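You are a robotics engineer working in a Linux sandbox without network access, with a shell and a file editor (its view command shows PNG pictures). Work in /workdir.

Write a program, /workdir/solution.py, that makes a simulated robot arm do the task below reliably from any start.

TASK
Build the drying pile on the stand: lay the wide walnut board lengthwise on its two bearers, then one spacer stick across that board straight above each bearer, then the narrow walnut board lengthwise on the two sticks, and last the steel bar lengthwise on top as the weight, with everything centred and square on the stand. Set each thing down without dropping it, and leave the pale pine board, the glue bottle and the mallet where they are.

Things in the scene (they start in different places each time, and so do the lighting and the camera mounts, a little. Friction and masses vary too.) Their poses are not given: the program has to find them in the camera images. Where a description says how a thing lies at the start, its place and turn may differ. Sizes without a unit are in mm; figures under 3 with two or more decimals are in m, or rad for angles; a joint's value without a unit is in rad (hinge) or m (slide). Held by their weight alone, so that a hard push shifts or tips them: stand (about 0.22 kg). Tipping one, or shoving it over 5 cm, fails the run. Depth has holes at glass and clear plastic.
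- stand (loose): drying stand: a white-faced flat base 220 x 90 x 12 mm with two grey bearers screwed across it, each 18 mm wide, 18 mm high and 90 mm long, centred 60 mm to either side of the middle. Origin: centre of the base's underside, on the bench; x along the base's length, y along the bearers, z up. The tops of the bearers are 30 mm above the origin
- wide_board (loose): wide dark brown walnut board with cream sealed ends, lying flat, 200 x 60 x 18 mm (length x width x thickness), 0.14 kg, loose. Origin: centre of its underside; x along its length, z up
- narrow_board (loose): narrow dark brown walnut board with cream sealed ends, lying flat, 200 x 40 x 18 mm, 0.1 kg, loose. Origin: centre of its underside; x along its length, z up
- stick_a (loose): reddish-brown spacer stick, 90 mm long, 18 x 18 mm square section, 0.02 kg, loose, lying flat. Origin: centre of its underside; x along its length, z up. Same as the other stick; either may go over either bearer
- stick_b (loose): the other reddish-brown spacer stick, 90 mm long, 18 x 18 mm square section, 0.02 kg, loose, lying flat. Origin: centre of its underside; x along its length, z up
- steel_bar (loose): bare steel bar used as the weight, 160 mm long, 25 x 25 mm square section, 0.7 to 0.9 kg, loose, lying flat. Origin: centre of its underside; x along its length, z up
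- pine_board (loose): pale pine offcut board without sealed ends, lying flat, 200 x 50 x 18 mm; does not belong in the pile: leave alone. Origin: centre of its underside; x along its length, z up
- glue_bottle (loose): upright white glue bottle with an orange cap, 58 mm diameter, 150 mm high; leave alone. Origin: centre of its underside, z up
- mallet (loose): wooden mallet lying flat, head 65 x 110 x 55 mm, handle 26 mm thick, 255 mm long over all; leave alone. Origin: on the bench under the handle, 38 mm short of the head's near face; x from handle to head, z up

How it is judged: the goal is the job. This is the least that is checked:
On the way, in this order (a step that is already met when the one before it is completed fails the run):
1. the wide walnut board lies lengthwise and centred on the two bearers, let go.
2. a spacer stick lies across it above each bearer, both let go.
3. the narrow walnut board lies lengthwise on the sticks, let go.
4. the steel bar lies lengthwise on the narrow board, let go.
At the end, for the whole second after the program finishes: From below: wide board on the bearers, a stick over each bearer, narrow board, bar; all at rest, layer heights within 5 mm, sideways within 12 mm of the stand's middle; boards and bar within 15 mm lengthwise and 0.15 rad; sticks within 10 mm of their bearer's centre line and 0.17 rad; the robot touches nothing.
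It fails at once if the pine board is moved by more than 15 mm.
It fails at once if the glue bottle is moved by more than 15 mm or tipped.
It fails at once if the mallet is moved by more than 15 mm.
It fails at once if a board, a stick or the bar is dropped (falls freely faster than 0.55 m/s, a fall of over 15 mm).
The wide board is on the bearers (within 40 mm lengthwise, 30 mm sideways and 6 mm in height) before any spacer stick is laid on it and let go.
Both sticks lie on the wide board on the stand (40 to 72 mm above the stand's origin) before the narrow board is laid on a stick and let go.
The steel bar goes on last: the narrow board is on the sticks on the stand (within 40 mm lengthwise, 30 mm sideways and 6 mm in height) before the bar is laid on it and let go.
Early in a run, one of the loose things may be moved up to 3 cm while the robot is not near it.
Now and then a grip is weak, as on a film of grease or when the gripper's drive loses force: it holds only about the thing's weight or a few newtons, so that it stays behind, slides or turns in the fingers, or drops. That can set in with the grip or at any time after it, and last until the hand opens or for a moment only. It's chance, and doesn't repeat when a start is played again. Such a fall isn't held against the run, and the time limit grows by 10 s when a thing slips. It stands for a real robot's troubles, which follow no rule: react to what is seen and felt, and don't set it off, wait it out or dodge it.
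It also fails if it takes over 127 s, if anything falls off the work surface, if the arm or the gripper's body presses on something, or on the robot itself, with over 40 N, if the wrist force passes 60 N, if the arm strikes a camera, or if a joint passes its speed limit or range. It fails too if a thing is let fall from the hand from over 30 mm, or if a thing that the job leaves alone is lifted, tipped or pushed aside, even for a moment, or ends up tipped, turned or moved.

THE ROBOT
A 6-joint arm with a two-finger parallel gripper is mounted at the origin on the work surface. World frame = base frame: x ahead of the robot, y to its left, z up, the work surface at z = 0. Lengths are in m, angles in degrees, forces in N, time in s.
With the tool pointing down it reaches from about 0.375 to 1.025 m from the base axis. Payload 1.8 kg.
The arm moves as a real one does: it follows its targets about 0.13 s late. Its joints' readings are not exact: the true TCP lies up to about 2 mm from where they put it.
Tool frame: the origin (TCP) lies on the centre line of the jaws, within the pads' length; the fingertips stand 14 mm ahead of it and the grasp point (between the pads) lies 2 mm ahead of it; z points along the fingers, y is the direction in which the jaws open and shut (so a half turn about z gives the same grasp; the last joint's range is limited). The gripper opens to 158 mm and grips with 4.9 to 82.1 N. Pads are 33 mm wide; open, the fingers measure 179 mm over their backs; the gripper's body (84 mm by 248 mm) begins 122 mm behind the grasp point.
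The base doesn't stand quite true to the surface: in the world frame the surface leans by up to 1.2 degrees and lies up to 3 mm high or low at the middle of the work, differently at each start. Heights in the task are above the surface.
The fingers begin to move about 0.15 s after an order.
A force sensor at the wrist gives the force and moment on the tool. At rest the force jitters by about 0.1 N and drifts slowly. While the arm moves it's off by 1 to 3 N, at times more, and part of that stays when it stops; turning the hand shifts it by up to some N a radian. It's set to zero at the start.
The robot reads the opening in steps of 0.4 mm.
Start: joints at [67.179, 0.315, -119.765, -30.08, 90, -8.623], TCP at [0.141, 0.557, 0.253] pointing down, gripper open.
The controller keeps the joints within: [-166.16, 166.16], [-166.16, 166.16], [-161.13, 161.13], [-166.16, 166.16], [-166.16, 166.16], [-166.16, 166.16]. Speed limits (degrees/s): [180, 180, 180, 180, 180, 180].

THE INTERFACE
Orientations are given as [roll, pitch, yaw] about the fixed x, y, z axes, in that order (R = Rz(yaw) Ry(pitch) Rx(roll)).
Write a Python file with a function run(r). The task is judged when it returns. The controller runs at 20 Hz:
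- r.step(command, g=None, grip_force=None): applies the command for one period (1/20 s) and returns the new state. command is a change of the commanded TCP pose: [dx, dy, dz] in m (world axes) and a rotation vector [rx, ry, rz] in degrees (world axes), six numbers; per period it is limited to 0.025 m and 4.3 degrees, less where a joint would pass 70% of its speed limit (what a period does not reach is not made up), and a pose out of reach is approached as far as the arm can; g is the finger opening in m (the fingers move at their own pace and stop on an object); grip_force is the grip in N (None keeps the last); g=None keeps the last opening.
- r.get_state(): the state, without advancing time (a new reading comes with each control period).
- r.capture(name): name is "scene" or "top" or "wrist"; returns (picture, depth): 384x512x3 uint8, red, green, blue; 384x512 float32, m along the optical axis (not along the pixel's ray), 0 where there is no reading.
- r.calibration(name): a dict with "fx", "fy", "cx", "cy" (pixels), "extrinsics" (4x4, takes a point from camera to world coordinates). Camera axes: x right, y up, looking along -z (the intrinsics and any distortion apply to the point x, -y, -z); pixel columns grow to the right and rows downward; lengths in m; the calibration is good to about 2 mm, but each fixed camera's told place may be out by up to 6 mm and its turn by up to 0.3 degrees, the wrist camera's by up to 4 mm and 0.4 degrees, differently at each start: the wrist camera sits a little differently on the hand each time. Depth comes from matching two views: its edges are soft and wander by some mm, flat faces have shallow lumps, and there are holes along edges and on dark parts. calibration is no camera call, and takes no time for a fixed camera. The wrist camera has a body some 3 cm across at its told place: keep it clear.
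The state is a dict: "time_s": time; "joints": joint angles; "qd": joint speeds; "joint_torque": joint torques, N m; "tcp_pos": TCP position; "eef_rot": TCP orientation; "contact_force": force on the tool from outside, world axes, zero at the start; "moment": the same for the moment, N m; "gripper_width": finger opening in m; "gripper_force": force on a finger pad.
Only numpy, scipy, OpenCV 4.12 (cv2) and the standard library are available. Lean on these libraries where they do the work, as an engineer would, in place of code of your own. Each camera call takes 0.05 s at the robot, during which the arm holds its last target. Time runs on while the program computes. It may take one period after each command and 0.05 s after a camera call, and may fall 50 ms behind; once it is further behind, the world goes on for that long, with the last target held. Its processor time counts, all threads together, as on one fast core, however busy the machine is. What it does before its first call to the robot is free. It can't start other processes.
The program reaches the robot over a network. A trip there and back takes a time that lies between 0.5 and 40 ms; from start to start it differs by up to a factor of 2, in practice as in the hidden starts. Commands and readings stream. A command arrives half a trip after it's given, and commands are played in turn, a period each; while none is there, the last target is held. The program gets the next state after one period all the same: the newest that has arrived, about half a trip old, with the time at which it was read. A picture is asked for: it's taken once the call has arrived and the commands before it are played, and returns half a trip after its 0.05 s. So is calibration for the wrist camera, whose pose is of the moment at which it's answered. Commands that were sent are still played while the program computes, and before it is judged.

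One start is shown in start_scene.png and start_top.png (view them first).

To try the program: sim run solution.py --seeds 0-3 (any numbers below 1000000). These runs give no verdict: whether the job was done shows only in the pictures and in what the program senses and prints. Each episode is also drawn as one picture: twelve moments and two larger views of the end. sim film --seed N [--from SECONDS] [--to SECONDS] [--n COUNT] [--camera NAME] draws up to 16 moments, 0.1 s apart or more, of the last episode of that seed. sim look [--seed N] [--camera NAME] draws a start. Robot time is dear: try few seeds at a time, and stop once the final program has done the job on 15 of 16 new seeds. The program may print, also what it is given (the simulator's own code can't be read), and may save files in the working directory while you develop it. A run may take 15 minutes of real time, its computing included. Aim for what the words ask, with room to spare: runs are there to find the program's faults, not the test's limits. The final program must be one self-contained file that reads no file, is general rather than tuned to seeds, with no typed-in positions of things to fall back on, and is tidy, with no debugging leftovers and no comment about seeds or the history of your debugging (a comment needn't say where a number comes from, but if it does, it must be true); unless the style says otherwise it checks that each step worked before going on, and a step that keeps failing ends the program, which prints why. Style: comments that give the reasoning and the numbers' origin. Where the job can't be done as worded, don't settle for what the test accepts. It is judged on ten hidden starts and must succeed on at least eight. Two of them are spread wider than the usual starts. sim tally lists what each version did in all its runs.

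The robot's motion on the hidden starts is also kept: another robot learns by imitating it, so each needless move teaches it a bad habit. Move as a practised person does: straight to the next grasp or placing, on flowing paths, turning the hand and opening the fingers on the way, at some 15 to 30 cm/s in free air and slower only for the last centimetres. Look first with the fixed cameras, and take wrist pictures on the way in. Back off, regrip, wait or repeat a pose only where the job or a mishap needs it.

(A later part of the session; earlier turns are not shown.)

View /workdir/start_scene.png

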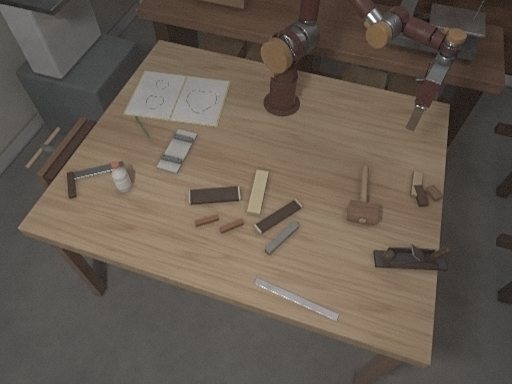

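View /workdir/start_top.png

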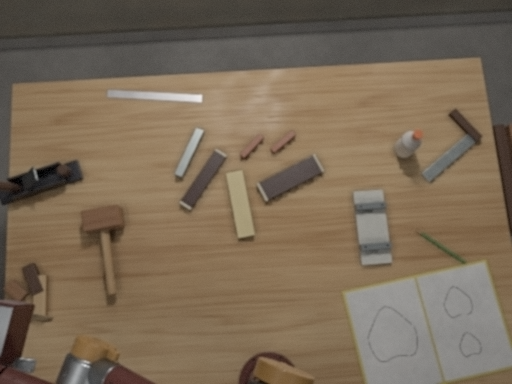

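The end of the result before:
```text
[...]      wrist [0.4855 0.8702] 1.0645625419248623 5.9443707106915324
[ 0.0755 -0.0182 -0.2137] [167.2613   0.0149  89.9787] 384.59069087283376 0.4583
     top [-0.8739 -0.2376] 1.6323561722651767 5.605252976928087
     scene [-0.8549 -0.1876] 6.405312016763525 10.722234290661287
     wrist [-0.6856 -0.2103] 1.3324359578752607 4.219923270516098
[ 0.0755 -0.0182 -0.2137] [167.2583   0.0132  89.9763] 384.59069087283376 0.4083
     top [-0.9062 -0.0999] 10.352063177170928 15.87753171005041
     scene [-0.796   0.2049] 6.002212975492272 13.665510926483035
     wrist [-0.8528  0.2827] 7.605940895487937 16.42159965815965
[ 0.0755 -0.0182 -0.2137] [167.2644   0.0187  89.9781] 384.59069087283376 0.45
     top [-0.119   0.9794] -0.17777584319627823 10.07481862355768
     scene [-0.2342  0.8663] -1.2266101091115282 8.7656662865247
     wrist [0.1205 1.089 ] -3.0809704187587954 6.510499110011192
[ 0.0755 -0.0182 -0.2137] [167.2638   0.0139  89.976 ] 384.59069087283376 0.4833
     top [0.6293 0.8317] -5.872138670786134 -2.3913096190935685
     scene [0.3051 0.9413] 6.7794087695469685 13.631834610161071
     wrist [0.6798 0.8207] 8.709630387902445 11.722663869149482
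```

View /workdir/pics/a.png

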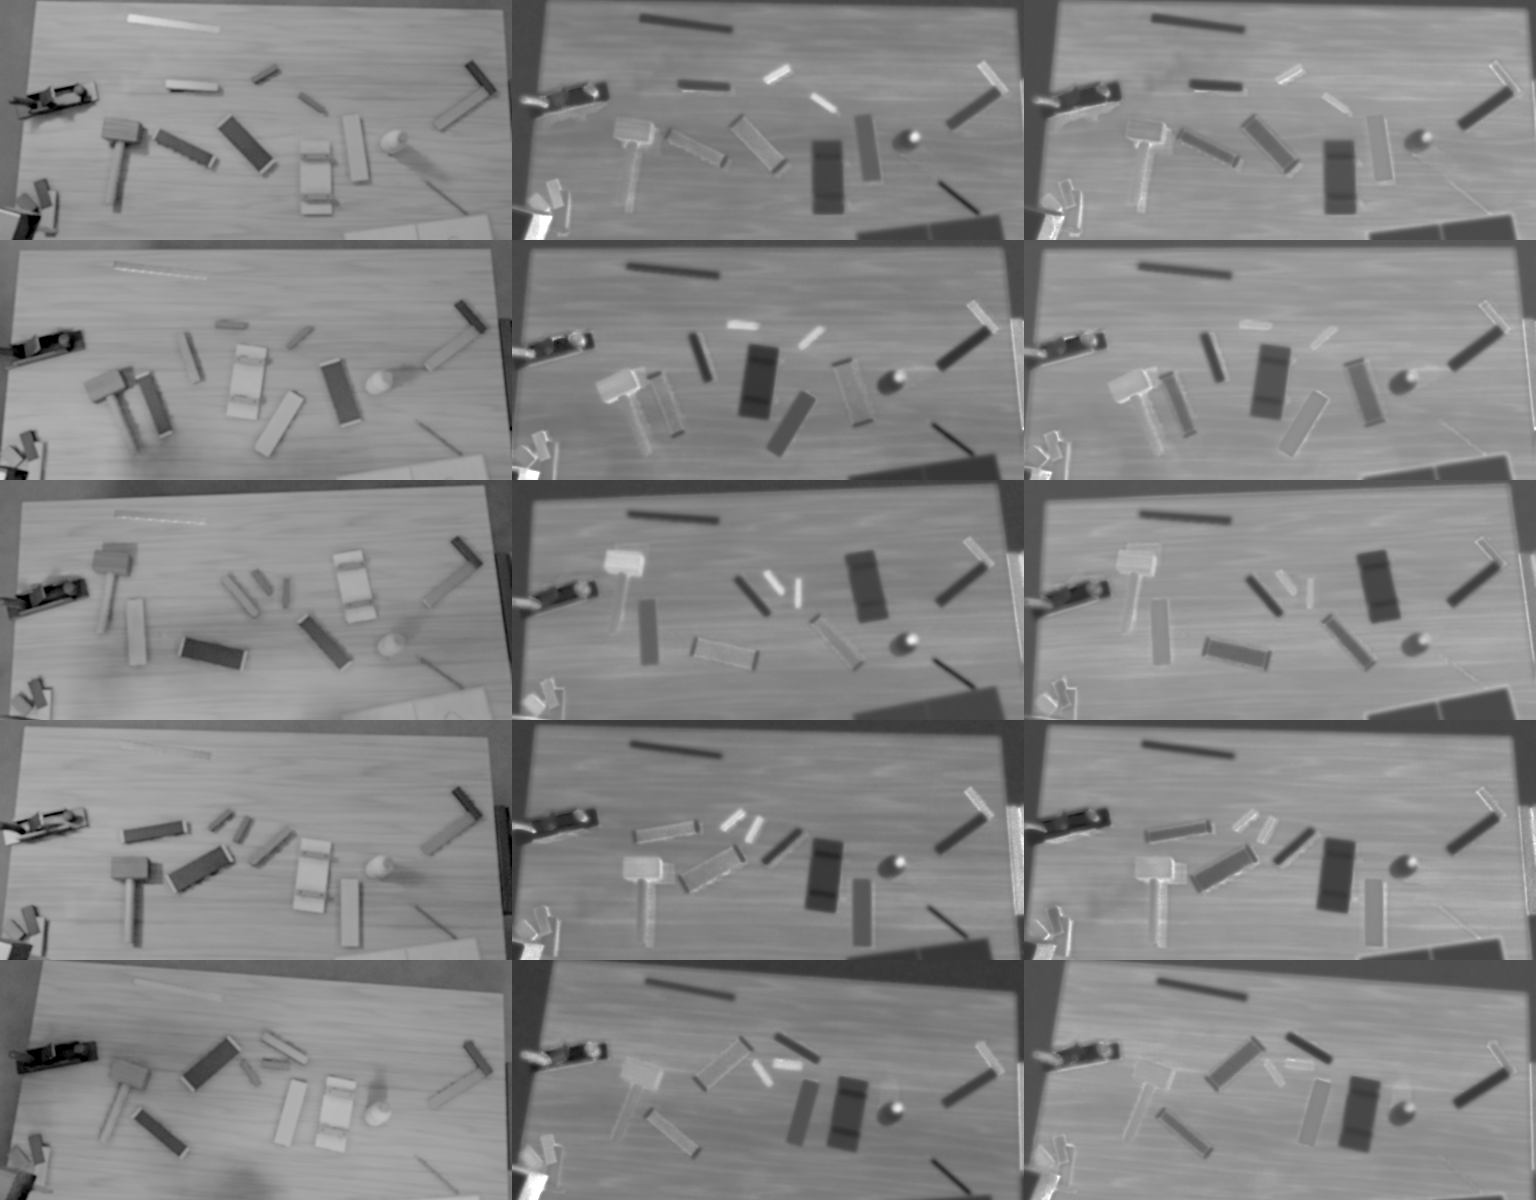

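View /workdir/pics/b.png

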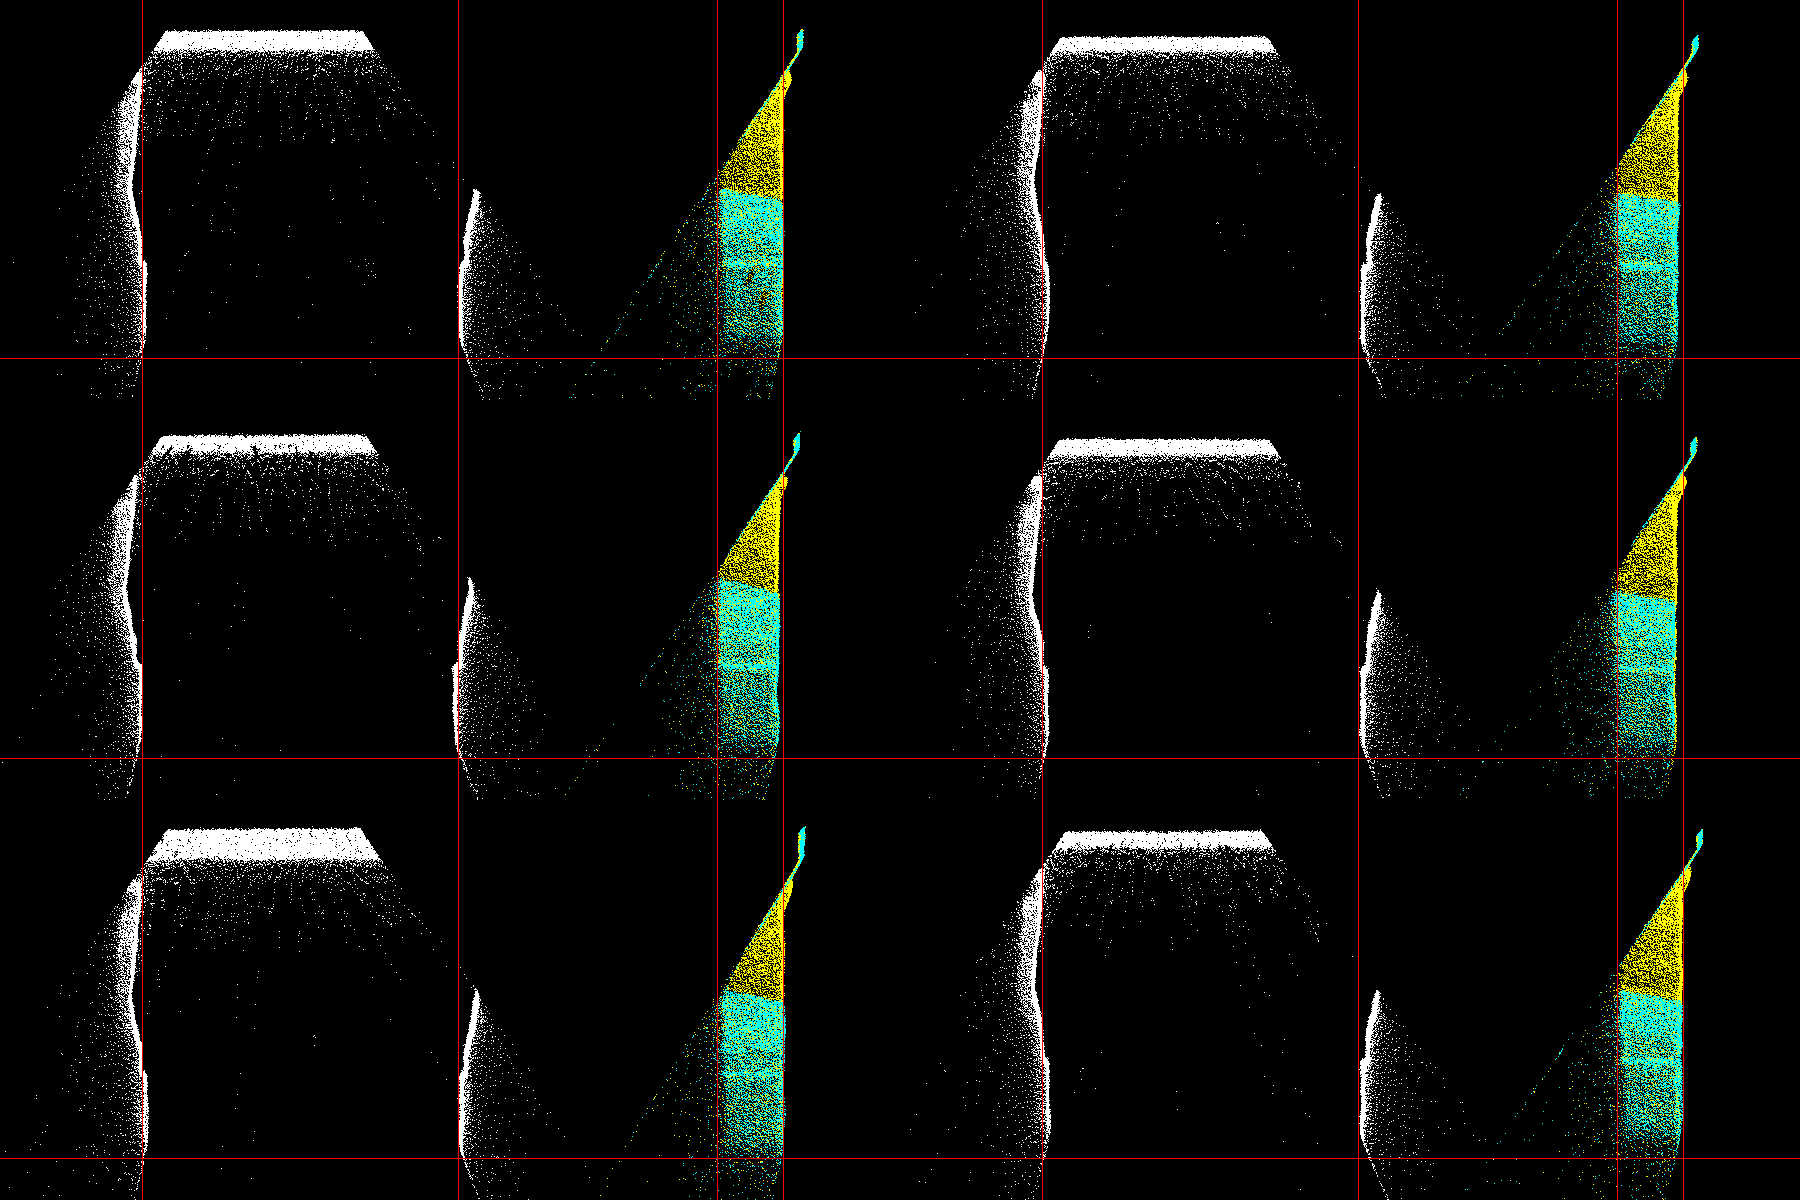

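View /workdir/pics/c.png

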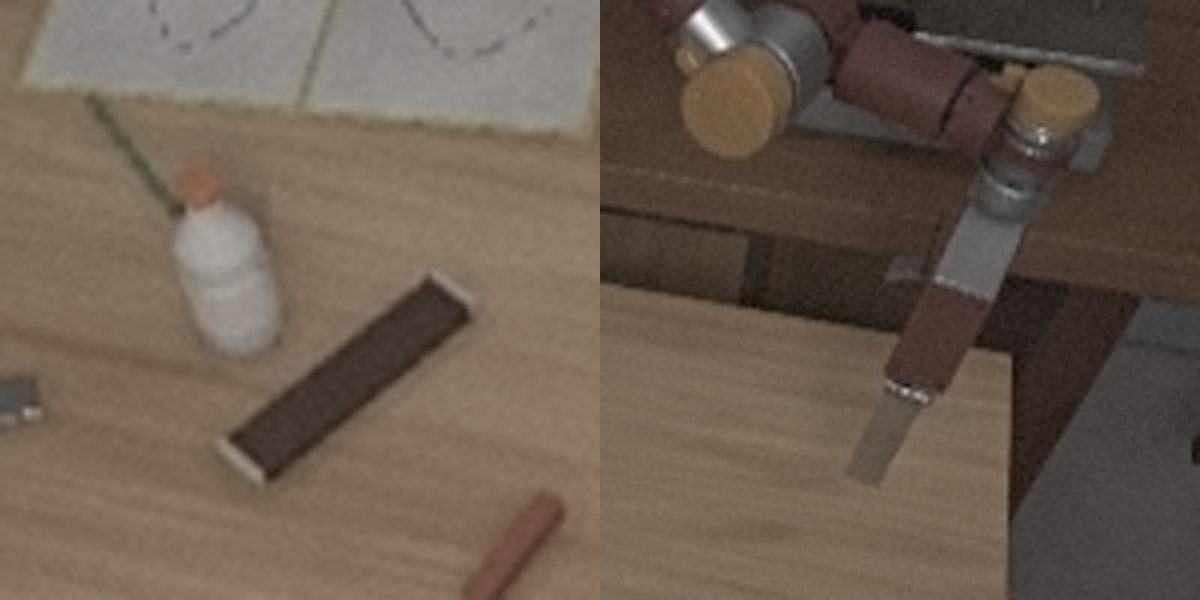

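```bash
cd /workdir; cat > v3.py <<'E'
import pickle,numpy as np,cv2,time
np.set_printoptions(precision=3,suppress=True,linewidth=150)
D=[pickle.load(open('data/cap%d.pkl'%k,'rb')) for k in range(8)]
def cloud(dep,c):
    v,u=np.mgrid[:384,:512]
    P=np.stack([(u-c['cx'])/c['fx']*dep,-(v-c['cy'])/c['fy']*dep,-dep],-1)
    E=c['extrinsics'];return P@E[:3,:3].T+E[:3,3]
def plane(P):
    w=np.abs(P[:,2])<.03
    for t in (.012,.008,.008,.008):
        A=np.c_[P[:,0],P[:,1],np.ones(len(P))];c=np.linalg.lstsq(A[w],P[w,2],rcond=None)[0];w=np.abs(A@c-P[:,2])<t
    return c
res=.004
X,Y=np.meshgrid(np.arange(.1,1.1,res),np.arange(-.8,.8,res),indexing='ij')
def ortho(d,n):
    c=d[n+'_cal'];im,dep=d[n][0];P=cloud(dep,c);pl=plane(P.reshape(-1,3))
    H=(P[...,2]-P[...,0]*pl[0]-P[...,1]*pl[1]-pl[2]).astype('f4');H[dep==0]=0
    L=np.log(cv2.GaussianBlur(im.astype('f4'),(0,0),.7)+1);L-=np.median(L[(abs(H)<.005)&(dep>0)],0)
    f=np.dstack([L.mean(-1),L[...,0]-L[...,1],(L[...,0]+L[...,1])/2-L[...,2],H])
    W=np.stack([X,Y,X*pl[0]+Y*pl[1]+pl[2]+.018],-1);E=c['extrinsics'];Q=(W-E[:3,3])@E[:3,:3]
    u=(c['cx']+c['fx']*Q[...,0]/-Q[...,2]).astype('f4');v=(c['cy']-c['fy']*Q[...,1]/-Q[...,2]).astype('f4')
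    return cv2.remap(f,u,v,cv2.INTER_LINEAR),cv2.remap(im,u,v,cv2.INTER_LINEAR)
rows=[]
for d in D:
    a,ia=ortho(d,'top');b,ib=ortho(d,'scene')
    h=lambda z:cv2.applyColorMap(np.clip((z+.01)/.05*255,0,255).astype('u1'),cv2.COLORMAP_TURBO)
    rows.append(np.hstack([ia[...,::-1],ib[...,::-1],h(a[...,3]),h((a[...,3]+b[...,3])/2)]))
    out=[]
    for name,m in (('stick',a[...,1]>.15),('wal',(a[...,0]<-.5)&(a[...,2]<0)),('grey',(a[...,1]<-.09)&(a[...,2]<-.17))):
        n,lab,st,ce=cv2.connectedComponentsWithStats(m.astype('u1'))
        for i in range(1,n):
            if 60<st[i,4]<1800:
                k=lab==i;rc=cv2.minAreaRect(np.argwhere(k).astype('f4'))
                print(name,np.array([X[k].mean(),Y[k].mean()]),np.sort(rc[1]).round()*4,np.median(a[k],0),np.median(b[k],0))
    print()
cv2.imwrite('pics/a.png',np.vstack(rows[:5]))
E
python3 v3.py
```

View /workdir/pics/a.png

```text
stick [0.187 0.711] [ 56. 188.] [-1.184  0.285  0.177  0.453] [-0.023  0.012  0.005 -0.001]
stick [ 0.629 -0.142] [20. 88.] [-0.408  0.222  0.153  0.011] [-0.422  0.168  0.105  0.011]
stick [ 0.73  -0.657] [ 28. 112.] [-0.911  0.168  0.085  0.012] [-0.889  0.103  0.035  0.013]
stick [0.717 0.002] [28. 92.] [-0.369  0.245  0.166  0.01 ] [-0.287  0.132  0.083  0.011]
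wal [0.109 0.692] [24. 84.] [-0.917 -0.025 -0.125  0.406] [-0.066  0.023  0.019  0.003]
wal [0.176 0.742] [ 20. 180.] [-0.707  0.094 -0.098  0.486] [-0.697 -0.039 -0.086 -0.009]
wal [0.34  0.662] [20. 64.] [-0.613  0.12  -0.023  0.019] [-0.67   0.088 -0.008  0.019]
wal [0.497 0.058] [ 56. 176.] [-0.689  0.051 -0.16   0.016] [-0.822  0.048 -0.095  0.019]
wal [0.478 0.244] [ 40. 176.] [-0.611  0.034 -0.154  0.016] [-0.809  0.061 -0.062  0.017]
wal [0.612 0.677] [ 80. 260.] [-0.876 -0.066 -0.225  0.027] [-0.877 -0.028 -0.124  0.025]
wal [0.653 0.623] [24. 76.] [-0.91  -0.138 -0.315  0.019] [-0.765 -0.037 -0.102  0.024]
grey [0.106 0.538] [ 20. 112.] [-0.098 -0.137 -0.295  0.59 ] [-0.009  0.012  0.007 -0.003]
grey [0.222 0.758] [ 56. 140.] [-0.05  -0.153 -0.323  0.488] [-0.645 -0.107 -0.217 -0.744]
grey [ 0.401 -0.156] [ 84. 212.] [ 0.097 -0.126 -0.257  0.013] [ 0.037 -0.119 -0.202  0.014]
grey [0.509 0.735] [188. 408.] [-0.41  -0.118 -0.28  -0.741] [-0.582 -0.109 -0.216 -0.723]
grey [ 0.515 -0.385] [36. 44.] [ 0.183 -0.107 -0.217  0.092] [ 0.103 -0.092 -0.169  0.044]
grey [ 0.62 -0.6 ] [ 20. 180.] [-0.155 -0.106 -0.304  0.007] [-0.447 -0.028 -0.095  0.007]
grey [0.649 0.541] [32. 56.] [ 0.054 -0.131 -0.315  0.009] [-1.112 -0.052 -0.152  0.012]
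grey [0.675 0.231] [ 16. 144.] [ 0.302 -0.103 -0.298  0.02 ] [-0.039 -0.081 -0.203  0.023]
grey [0.878 0.303] [ 24. 292.] [ 0.489 -0.123 -0.277  0.002] [ 0.125 -0.068 -0.133 -0.   ]

stick [0.203 0.702] [ 80. 164.] [-1.165  0.329  0.19   0.414] [ 0.211  0.009  0.    -0.003]
stick [0.516 0.402] [36. 80.] [-0.708  0.186  0.212  0.023] [-0.621  0.078  0.069  0.02 ]
stick [ 0.631 -0.742] [  8. 148.] [-0.993  0.166  0.17  -0.   ] [-0.767  0.042 -0.008  0.004]
stick [ 0.656 -0.129] [24. 92.] [-0.299  0.197  0.145  0.01 ] [-0.278  0.117  0.066  0.014]
stick [0.697 0.08 ] [24. 88.] [-0.275  0.205  0.151  0.012] [-0.262  0.114  0.056  0.01 ]
wal [0.108 0.692] [24. 64.] [-0.888 -0.063 -0.169  0.379] [ 0.214  0.011  0.007 -0.001]
wal [0.448 0.751] [ 12. 148.] [-0.553 -0.071 -0.168  0.   ] [-0.329 -0.075 -0.135  0.   ]
wal [0.453 0.299] [ 44. 176.] [-0.587  0.028 -0.135  0.016] [-0.602  0.005 -0.077  0.016]
wal [ 0.489 -0.249] [ 60. 176.] [-0.618  0.027 -0.147  0.013] [-0.619  0.006 -0.076  0.015]
wal [0.637 0.672] [232. 268.] [-0.773 -0.106 -0.224  0.015] [-0.397 -0.101 -0.176  0.016]
grey [0.523 0.03 ] [ 88. 216.] [ 0.225 -0.157 -0.247  0.012] [ 0.182 -0.134 -0.185  0.017]
grey [0.608 0.684] [120. 256.] [-0.758 -0.139 -0.275  0.018] [-0.407 -0.111 -0.191  0.022]
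grey [ 0.511 -0.355] [52. 56.] [ 0.234 -0.13  -0.233  0.088] [-0.237 -0.068 -0.109  0.034]
grey [0.596 0.205] [ 24. 152.] [-0.009 -0.143 -0.27   0.021] [ 0.004 -0.113 -0.187  0.024]
grey [ 0.619 -0.589] [ 28. 192.] [-0.131 -0.154 -0.285  0.006] [-0.242 -0.103 -0.175  0.011]
grey [0.876 0.295] [ 20. 284.] [ 0.039 -0.123 -0.237  0.001] [ 0.314 -0.116 -0.189  0.001]

stick [0.18  0.706] [ 88. 160.] [-1.094  0.279  0.183  0.428] [ 0.263 -0.011 -0.023 -0.001]
stick [0.298 0.715] [32. 52.] [-0.213  0.167  0.082  0.022] [-0.088  0.057 -0.013  0.011]
stick [ 0.604 -0.077] [16. 88.] [-0.399  0.208  0.124  0.015] [-0.467  0.141  0.073  0.013]
stick [ 0.641 -0.005] [24. 88.] [-0.396  0.211  0.125  0.01 ] [-0.233  0.066  0.03   0.012]
stick [ 0.666 -0.773] [12. 80.] [-1.095  0.21   0.119 -0.006] [-1.02   0.128  0.059 -0.004]
stick [0.723 0.458] [ 76. 120.] [-0.33   0.193  0.12   0.053] [-0.236  0.082 -0.002  0.051]
wal [0.144 0.747] [ 24. 140.] [-0.656 -0.006 -0.176  0.472] [-0.729 -0.033 -0.06  -0.009]
wal [0.326 0.673] [28. 80.] [-0.564  0.079 -0.069  0.019] [-0.253 -0.024 -0.103  0.014]
wal [ 0.451 -0.183] [ 44. 176.] [-0.669  0.039 -0.156  0.015] [-0.813  0.028 -0.05   0.012]
wal [0.427 0.154] [ 64. 180.] [-0.861  0.064 -0.157  0.018] [-0.797  0.    -0.129  0.014]
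wal [0.621 0.662] [ 84. 264.] [-0.903 -0.091 -0.249  0.024] [-0.808 -0.105 -0.198  0.021]
wal [ 0.703 -0.65 ] [ 28. 104.] [-0.855  0.101 -0.044  0.016] [-0.678  0.005 -0.055  0.017]
grey [0.193 0.757] [ 48. 132.] [-0.223 -0.15  -0.334  0.473] [-0.697 -0.111 -0.162 -0.722]
grey [0.457 0.775] [ 64. 316.] [-0.385 -0.132 -0.246 -0.74 ] [-0.345 -0.124 -0.187 -0.746]
grey [ 0.43  -0.379] [36. 48.] [ 0.053 -0.113 -0.222  0.098] [-0.361 -0.066 -0.132  0.058]
grey [ 0.62  -0.288] [ 84. 212.] [ 0.143 -0.129 -0.303  0.013] [ 0.008 -0.123 -0.226  0.013]
grey [0.601 0.065] [ 20. 152.] [-0.118 -0.127 -0.295  0.021] [-0.097 -0.084 -0.164  0.017]
grey [ 0.614 -0.58 ] [ 28. 192.] [-0.297 -0.139 -0.311  0.009] [-0.41  -0.083 -0.156  0.011]
grey [0.623 0.665] [ 60. 132.] [-1.048 -0.152 -0.333  0.029] [-0.944 -0.125 -0.235  0.024]
grey [0.639 0.554] [24. 48.] [-1.061 -0.137 -0.32   0.012] [-0.135 -0.09  -0.196  0.012]
grey [0.867 0.303] [ 20. 284.] [ 0.042 -0.126 -0.26   0.001] [ 0.078 -0.015 -0.031 -0.001]

stick [0.193 0.698] [ 56. 176.] [-1.125  0.268  0.167  0.423] [ 0.14   0.    -0.005 -0.001]
stick [ 0.562 -0.767] [ 40. 324.] [-1.074  0.174  0.031  0.002] [-0.938  0.11   0.044 -0.   ]
stick [0.481 0.339] [40. 76.] [-0.848  0.185  0.226  0.018] [-0.5    0.099  0.068  0.023]
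stick [0.626 0.048] [20. 88.] [-0.38   0.209  0.127  0.011] [-0.325  0.13   0.064  0.01 ]
stick [0.655 0.113] [24. 84.] [-0.38   0.224  0.134  0.013] [-0.33   0.159  0.078  0.017]
stick [ 0.727 -0.652] [ 24. 108.] [-0.993  0.162  0.085  0.012] [-0.893  0.083  0.006  0.014]
wal [ 0.278 -0.749] [ 28. 292.] [-0.864 -0.055 -0.17   0.   ] [-1.148 -0.117 -0.207 -0.377]
wal [0.11  0.685] [28. 76.] [-1.095 -0.015 -0.161  0.385] [ 0.067  0.014  0.012 -0.002]
wal [0.502 0.173] [ 60. 184.] [-0.674  0.042 -0.186  0.016] [-0.812  0.06  -0.103  0.016]
wal [ 0.605 -0.753] [ 12. 108.] [-0.973  0.129 -0.011  0.003] [-0.951  0.094 -0.007  0.002]
wal [0.621 0.681] [ 72. 240.] [-0.818 -0.103 -0.296  0.028] [-0.806 -0.094 -0.21   0.014]
wal [0.614 0.316] [ 40. 176.] [-0.64   0.052 -0.165  0.016] [-0.744  0.055 -0.09   0.019]
wal [0.657 0.587] [ 36. 120.] [-0.779 -0.116 -0.332  0.024] [-1.074 -0.008 -0.049  0.013]
grey [0.108 0.537] [ 24. 100.] [ 0.08  -0.151 -0.325  0.577] [0.079 0.008 0.004 0.   ]
grey [0.239 0.731] [28. 84.] [ 0.347 -0.15  -0.338  0.472] [ 0.118  0.007 -0.001 -0.001]
grey [ 0.306 -0.755] [ 16. 160.] [-0.894 -0.123 -0.267 -0.637] [-1.06  -0.145 -0.241 -0.387]
grey [ 0.49  -0.168] [ 88. 216.] [ 0.194 -0.148 -0.319  0.012] [ 0.165 -0.13  -0.239  0.016]
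grey [ 0.515 -0.363] [48. 48.] [ 0.177 -0.115 -0.266  0.079] [-0.145 -0.067 -0.126  0.018]
grey [ 0.576 -0.039] [ 20. 152.] [-0.193 -0.129 -0.296  0.023] [ 0.072 -0.106 -0.209  0.02 ]
grey [ 0.625 -0.591] [ 28. 188.] [-0.299 -0.139 -0.314  0.007] [-0.329 -0.099 -0.195  0.006]
grey [0.881 0.303] [ 20. 284.] [ 0.082 -0.127 -0.288  0.003] [ 0.055 -0.112 -0.215  0.001]

stick [0.184 0.693] [ 56. 168.] [-1.022  0.302  0.109  0.423] [-0.     0.005  0.01  -0.004]
stick [0.611 0.044] [16. 84.] [-0.329  0.176  0.098  0.018] [-0.058  0.032 -0.04   0.014]
stick [ 0.643 -0.031] [24. 76.] [-0.282  0.179  0.1    0.013] [-0.094  0.063 -0.004  0.018]
wal [0.333 0.66 ] [24. 72.] [-0.641  0.087 -0.037  0.017] [-0.524  0.029 -0.048  0.022]
wal [0.408 0.299] [ 44. 180.] [-0.824  0.028 -0.139  0.012] [-0.47  -0.044 -0.125  0.015]
wal [ 0.575 -0.753] [ 16. 312.] [-0.654  0.088 -0.034  0.004] [-0.586  0.047 -0.032  0.004]
wal [0.631 0.167] [ 68. 180.] [-0.814  0.022 -0.166  0.016] [-0.376 -0.068 -0.156  0.02 ]
wal [ 0.701 -0.661] [ 28. 104.] [-0.653  0.089 -0.03   0.01 ] [-0.509  0.024 -0.041  0.012]
grey [0.218 0.736] [ 40. 100.] [-0.247 -0.188 -0.343  0.469] [-0.075 -0.022 -0.029  0.   ]
grey [ 0.503 -0.224] [ 92. 220.] [ 0.268 -0.154 -0.311  0.012] [ 0.249 -0.118 -0.209  0.012]
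grey [ 0.505 -0.345] [56. 60.] [ 0.273 -0.134 -0.259  0.062] [-0.166 -0.068 -0.12   0.043]
grey [ 0.61  -0.591] [ 28. 192.] [-0.122 -0.147 -0.343  0.009] [-0.139 -0.067 -0.152  0.007]
grey [0.626 0.645] [ 60. 132.] [-1.388 -0.154 -0.322  0.026] [-1.24  -0.076 -0.142  0.021]
grey [0.643 0.539] [24. 48.] [-1.175 -0.163 -0.286  0.011] [-0.855 -0.105 -0.167  0.015]
grey [ 0.698 -0.058] [ 24. 152.] [-0.    -0.14  -0.328  0.017] [ 0.344 -0.116 -0.232  0.021]
grey [0.868 0.292] [ 24. 288.] [-0.002 -0.129 -0.281 -0.001] [ 0.034 -0.072 -0.137  0.001]

stick [0.177 0.692] [ 80. 148.] [-0.901  0.221  0.135  0.424] [ 0.06   0.007  0.008 -0.005]
stick [0.587 0.126] [16. 80.] [-0.421  0.172  0.112  0.011] [-0.215  0.057 -0.012  0.011]
stick [0.609 0.07 ] [16. 80.] [-0.461  0.17   0.11   0.009] [-0.264  0.062 -0.004  0.01 ]
wal [0.329 0.654] [20. 68.] [-0.785  0.073 -0.023  0.011] [-0.554  0.006 -0.056  0.016]
wal [0.582 0.27 ] [ 40. 176.] [-0.703  0.045 -0.079  0.013] [-0.379 -0.047 -0.121  0.018]
wal [0.62  0.644] [112. 260.] [-1.245 -0.032 -0.184  0.019] [-1.124 -0.028 -0.101  0.019]
wal [ 0.635 -0.11 ] [ 60. 180.] [-0.743  0.025 -0.104  0.02 ] [-0.63  -0.022 -0.112  0.015]
wal [ 0.696 -0.668] [24. 80.] [-0.671  0.058 -0.023  0.014] [-0.535 -0.    -0.057  0.01 ]
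wal [0.962 0.192] [56. 92.] [-0.51  -0.146 -0.225 -0.731] [-0.006 -0.011 -0.012 -0.002]
grey [0.487 0.749] [ 40. 280.] [-0.379 -0.155 -0.244 -0.549] [-0.403 -0.077 -0.11   0.   ]
grey [0.423 0.029] [ 88. 220.] [ 0.138 -0.163 -0.293  0.013] [ 0.092 -0.125 -0.199  0.011]
grey [ 0.486 -0.399] [44. 52.] [ 0.245 -0.121 -0.229  0.091] [-0.28  -0.062 -0.066  0.057]
grey [ 0.617 -0.59 ] [ 28. 188.] [-0.061 -0.124 -0.297  0.008] [-0.115 -0.043 -0.106  0.003]
grey [ 0.622 -0.252] [ 20. 152.] [ 0.004 -0.119 -0.282  0.017] [ 0.026 -0.088 -0.18   0.017]
grey [0.626 0.639] [40. 88.] [-1.508 -0.114 -0.315  0.013] [-1.356 -0.076 -0.18   0.015]
grey [0.868 0.293] [ 24. 288.] [ 0.109 -0.14  -0.262  0.002] [ 0.032 -0.016 -0.029 -0.001]

stick [0.188 0.698] [ 68. 176.] [-1.222  0.301  0.202  0.42 ] [0.177 0.005 0.006 0.003]
stick [ 0.579 -0.757] [32. 84.] [-1.019  0.166  0.073  0.003] [-0.881  0.079  0.01   0.001]
stick [0.582 0.005] [24. 84.] [-0.309  0.209  0.146  0.013] [-0.311  0.152  0.09   0.013]
stick [ 0.665 -0.767] [ 48. 108.] [-1.069  0.175  0.099 -0.   ] [-0.897  0.085  0.019  0.004]
stick [ 0.64 -0.08] [24. 88.] [-0.348  0.221  0.156  0.011] [-0.288  0.127  0.061  0.012]
stick [ 0.717 -0.653] [ 28. 108.] [-1.045  0.179  0.134  0.016] [-0.885  0.08   0.012  0.012]
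wal [0.107 0.679] [16. 60.] [-1.072 -0.058 -0.176  0.38 ] [0.146 0.014 0.017 0.001]
wal [0.572 0.68 ] [260. 388.] [-0.881 -0.076 -0.213  0.01 ] [-0.59  -0.084 -0.17   0.014]
wal [ 0.49  -0.085] [ 60. 176.] [-0.727  0.076 -0.129  0.017] [-0.725  0.041 -0.096  0.016]
wal [ 0.596 -0.337] [ 44. 180.] [-0.846  0.093 -0.095  0.014] [-0.696  0.02  -0.1    0.017]
grey [ 0.17  -0.351] [156. 192.] [ 0.109 -0.1   -0.251  0.   ] [ 0.037 -0.085 -0.184  0.004]
grey [0.221 0.733] [ 32. 108.] [ 0.797 -0.124 -0.29   0.465] [ 0.076 -0.021 -0.047  0.   ]
grey [0.406 0.336] [ 88. 216.] [ 0.312 -0.135 -0.268  0.013] [ 0.241 -0.114 -0.198  0.015]
grey [0.52  0.755] [ 52. 232.] [-0.725 -0.113 -0.231 -0.649] [-0.574 -0.086 -0.169  0.   ]
grey [ 0.432 -0.42 ] [36. 48.] [ 0.248 -0.11  -0.247  0.092] [-0.078 -0.05  -0.123  0.042]
grey [0.61  0.224] [ 12. 136.] [-0.086 -0.101 -0.306  0.024] [-0.13  -0.083 -0.22   0.019]
grey [ 0.612 -0.588] [ 20. 176.] [-0.378 -0.105 -0.319  0.01 ] [-0.173 -0.074 -0.197  0.007]
grey [0.631 0.641] [ 44. 112.] [-1.468 -0.118 -0.333  0.016] [-0.571 -0.103 -0.218  0.024]
grey [0.871 0.295] [ 24. 288.] [ 0.041 -0.131 -0.254  0.   ] [ 0.11  -0.067 -0.115  0.   ]

stick [0.205 0.708] [ 60. 144.] [-1.225  0.285  0.191  0.424] [-0.113  0.012  0.007 -0.001]
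stick [0.33 0.66] [28. 80.] [-0.834  0.173  0.07   0.022] [-0.704  0.081  0.019  0.02 ]
stick [ 0.591 -0.162] [28. 92.] [-0.3    0.195  0.103  0.009] [-0.247  0.11   0.068  0.016]
stick [0.605 0.744] [20. 76.] [-1.381  0.226  0.094  0.047] [-1.053 -0.105 -0.22   0.018]
stick [ 0.696 -0.103] [16. 84.] [-0.271  0.171  0.062  0.012] [-0.299  0.141  0.082  0.013]
stick [ 0.724 -0.658] [ 28. 112.] [-0.88   0.177  0.112  0.015] [-0.654  0.069  0.011  0.014]
wal [ 0.495 -0.318] [ 44. 176.] [-0.721  0.045 -0.16   0.015] [-0.698  0.029 -0.058  0.015]
wal [0.507 0.017] [ 60. 180.] [-0.613  0.019 -0.201  0.018] [-0.673  0.028 -0.087  0.016]
wal [0.622 0.652] [ 96. 268.] [-1.099 -0.073 -0.242  0.02 ] [-0.865 -0.049 -0.14   0.019]
grey [0.107 0.541] [ 24. 124.] [-0.145 -0.145 -0.303  0.58 ] [-0.136  0.019  0.023  0.003]
grey [0.476 0.767] [ 64. 312.] [-0.272 -0.132 -0.307 -0.743] [-0.385 -0.105 -0.21  -0.452]
grey [0.494 0.187] [ 88. 220.] [ 0.244 -0.159 -0.301  0.013] [ 0.213 -0.141 -0.224  0.013]
grey [ 0.477 -0.417] [44. 52.] [ 0.141 -0.115 -0.262  0.096] [ 0.153 -0.093 -0.173  0.018]
grey [ 0.621 -0.596] [ 32. 192.] [-0.184 -0.158 -0.308  0.007] [-0.318 -0.097 -0.17   0.006]
grey [0.628 0.642] [ 56. 124.] [-1.107 -0.151 -0.346  0.019] [-0.934 -0.074 -0.183  0.019]
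grey [0.645 0.543] [24. 48.] [-0.716 -0.146 -0.352  0.014] [-0.764 -0.098 -0.209  0.016]
grey [0.701 0.059] [ 28. 160.] [ 0.339 -0.152 -0.3    0.022] [-0.155 -0.095 -0.166  0.02 ]
grey [0.875 0.293] [ 32. 300.] [ 0.631 -0.152 -0.31  -0.   ] [ 0.16  -0.11  -0.195  0.   ]
```

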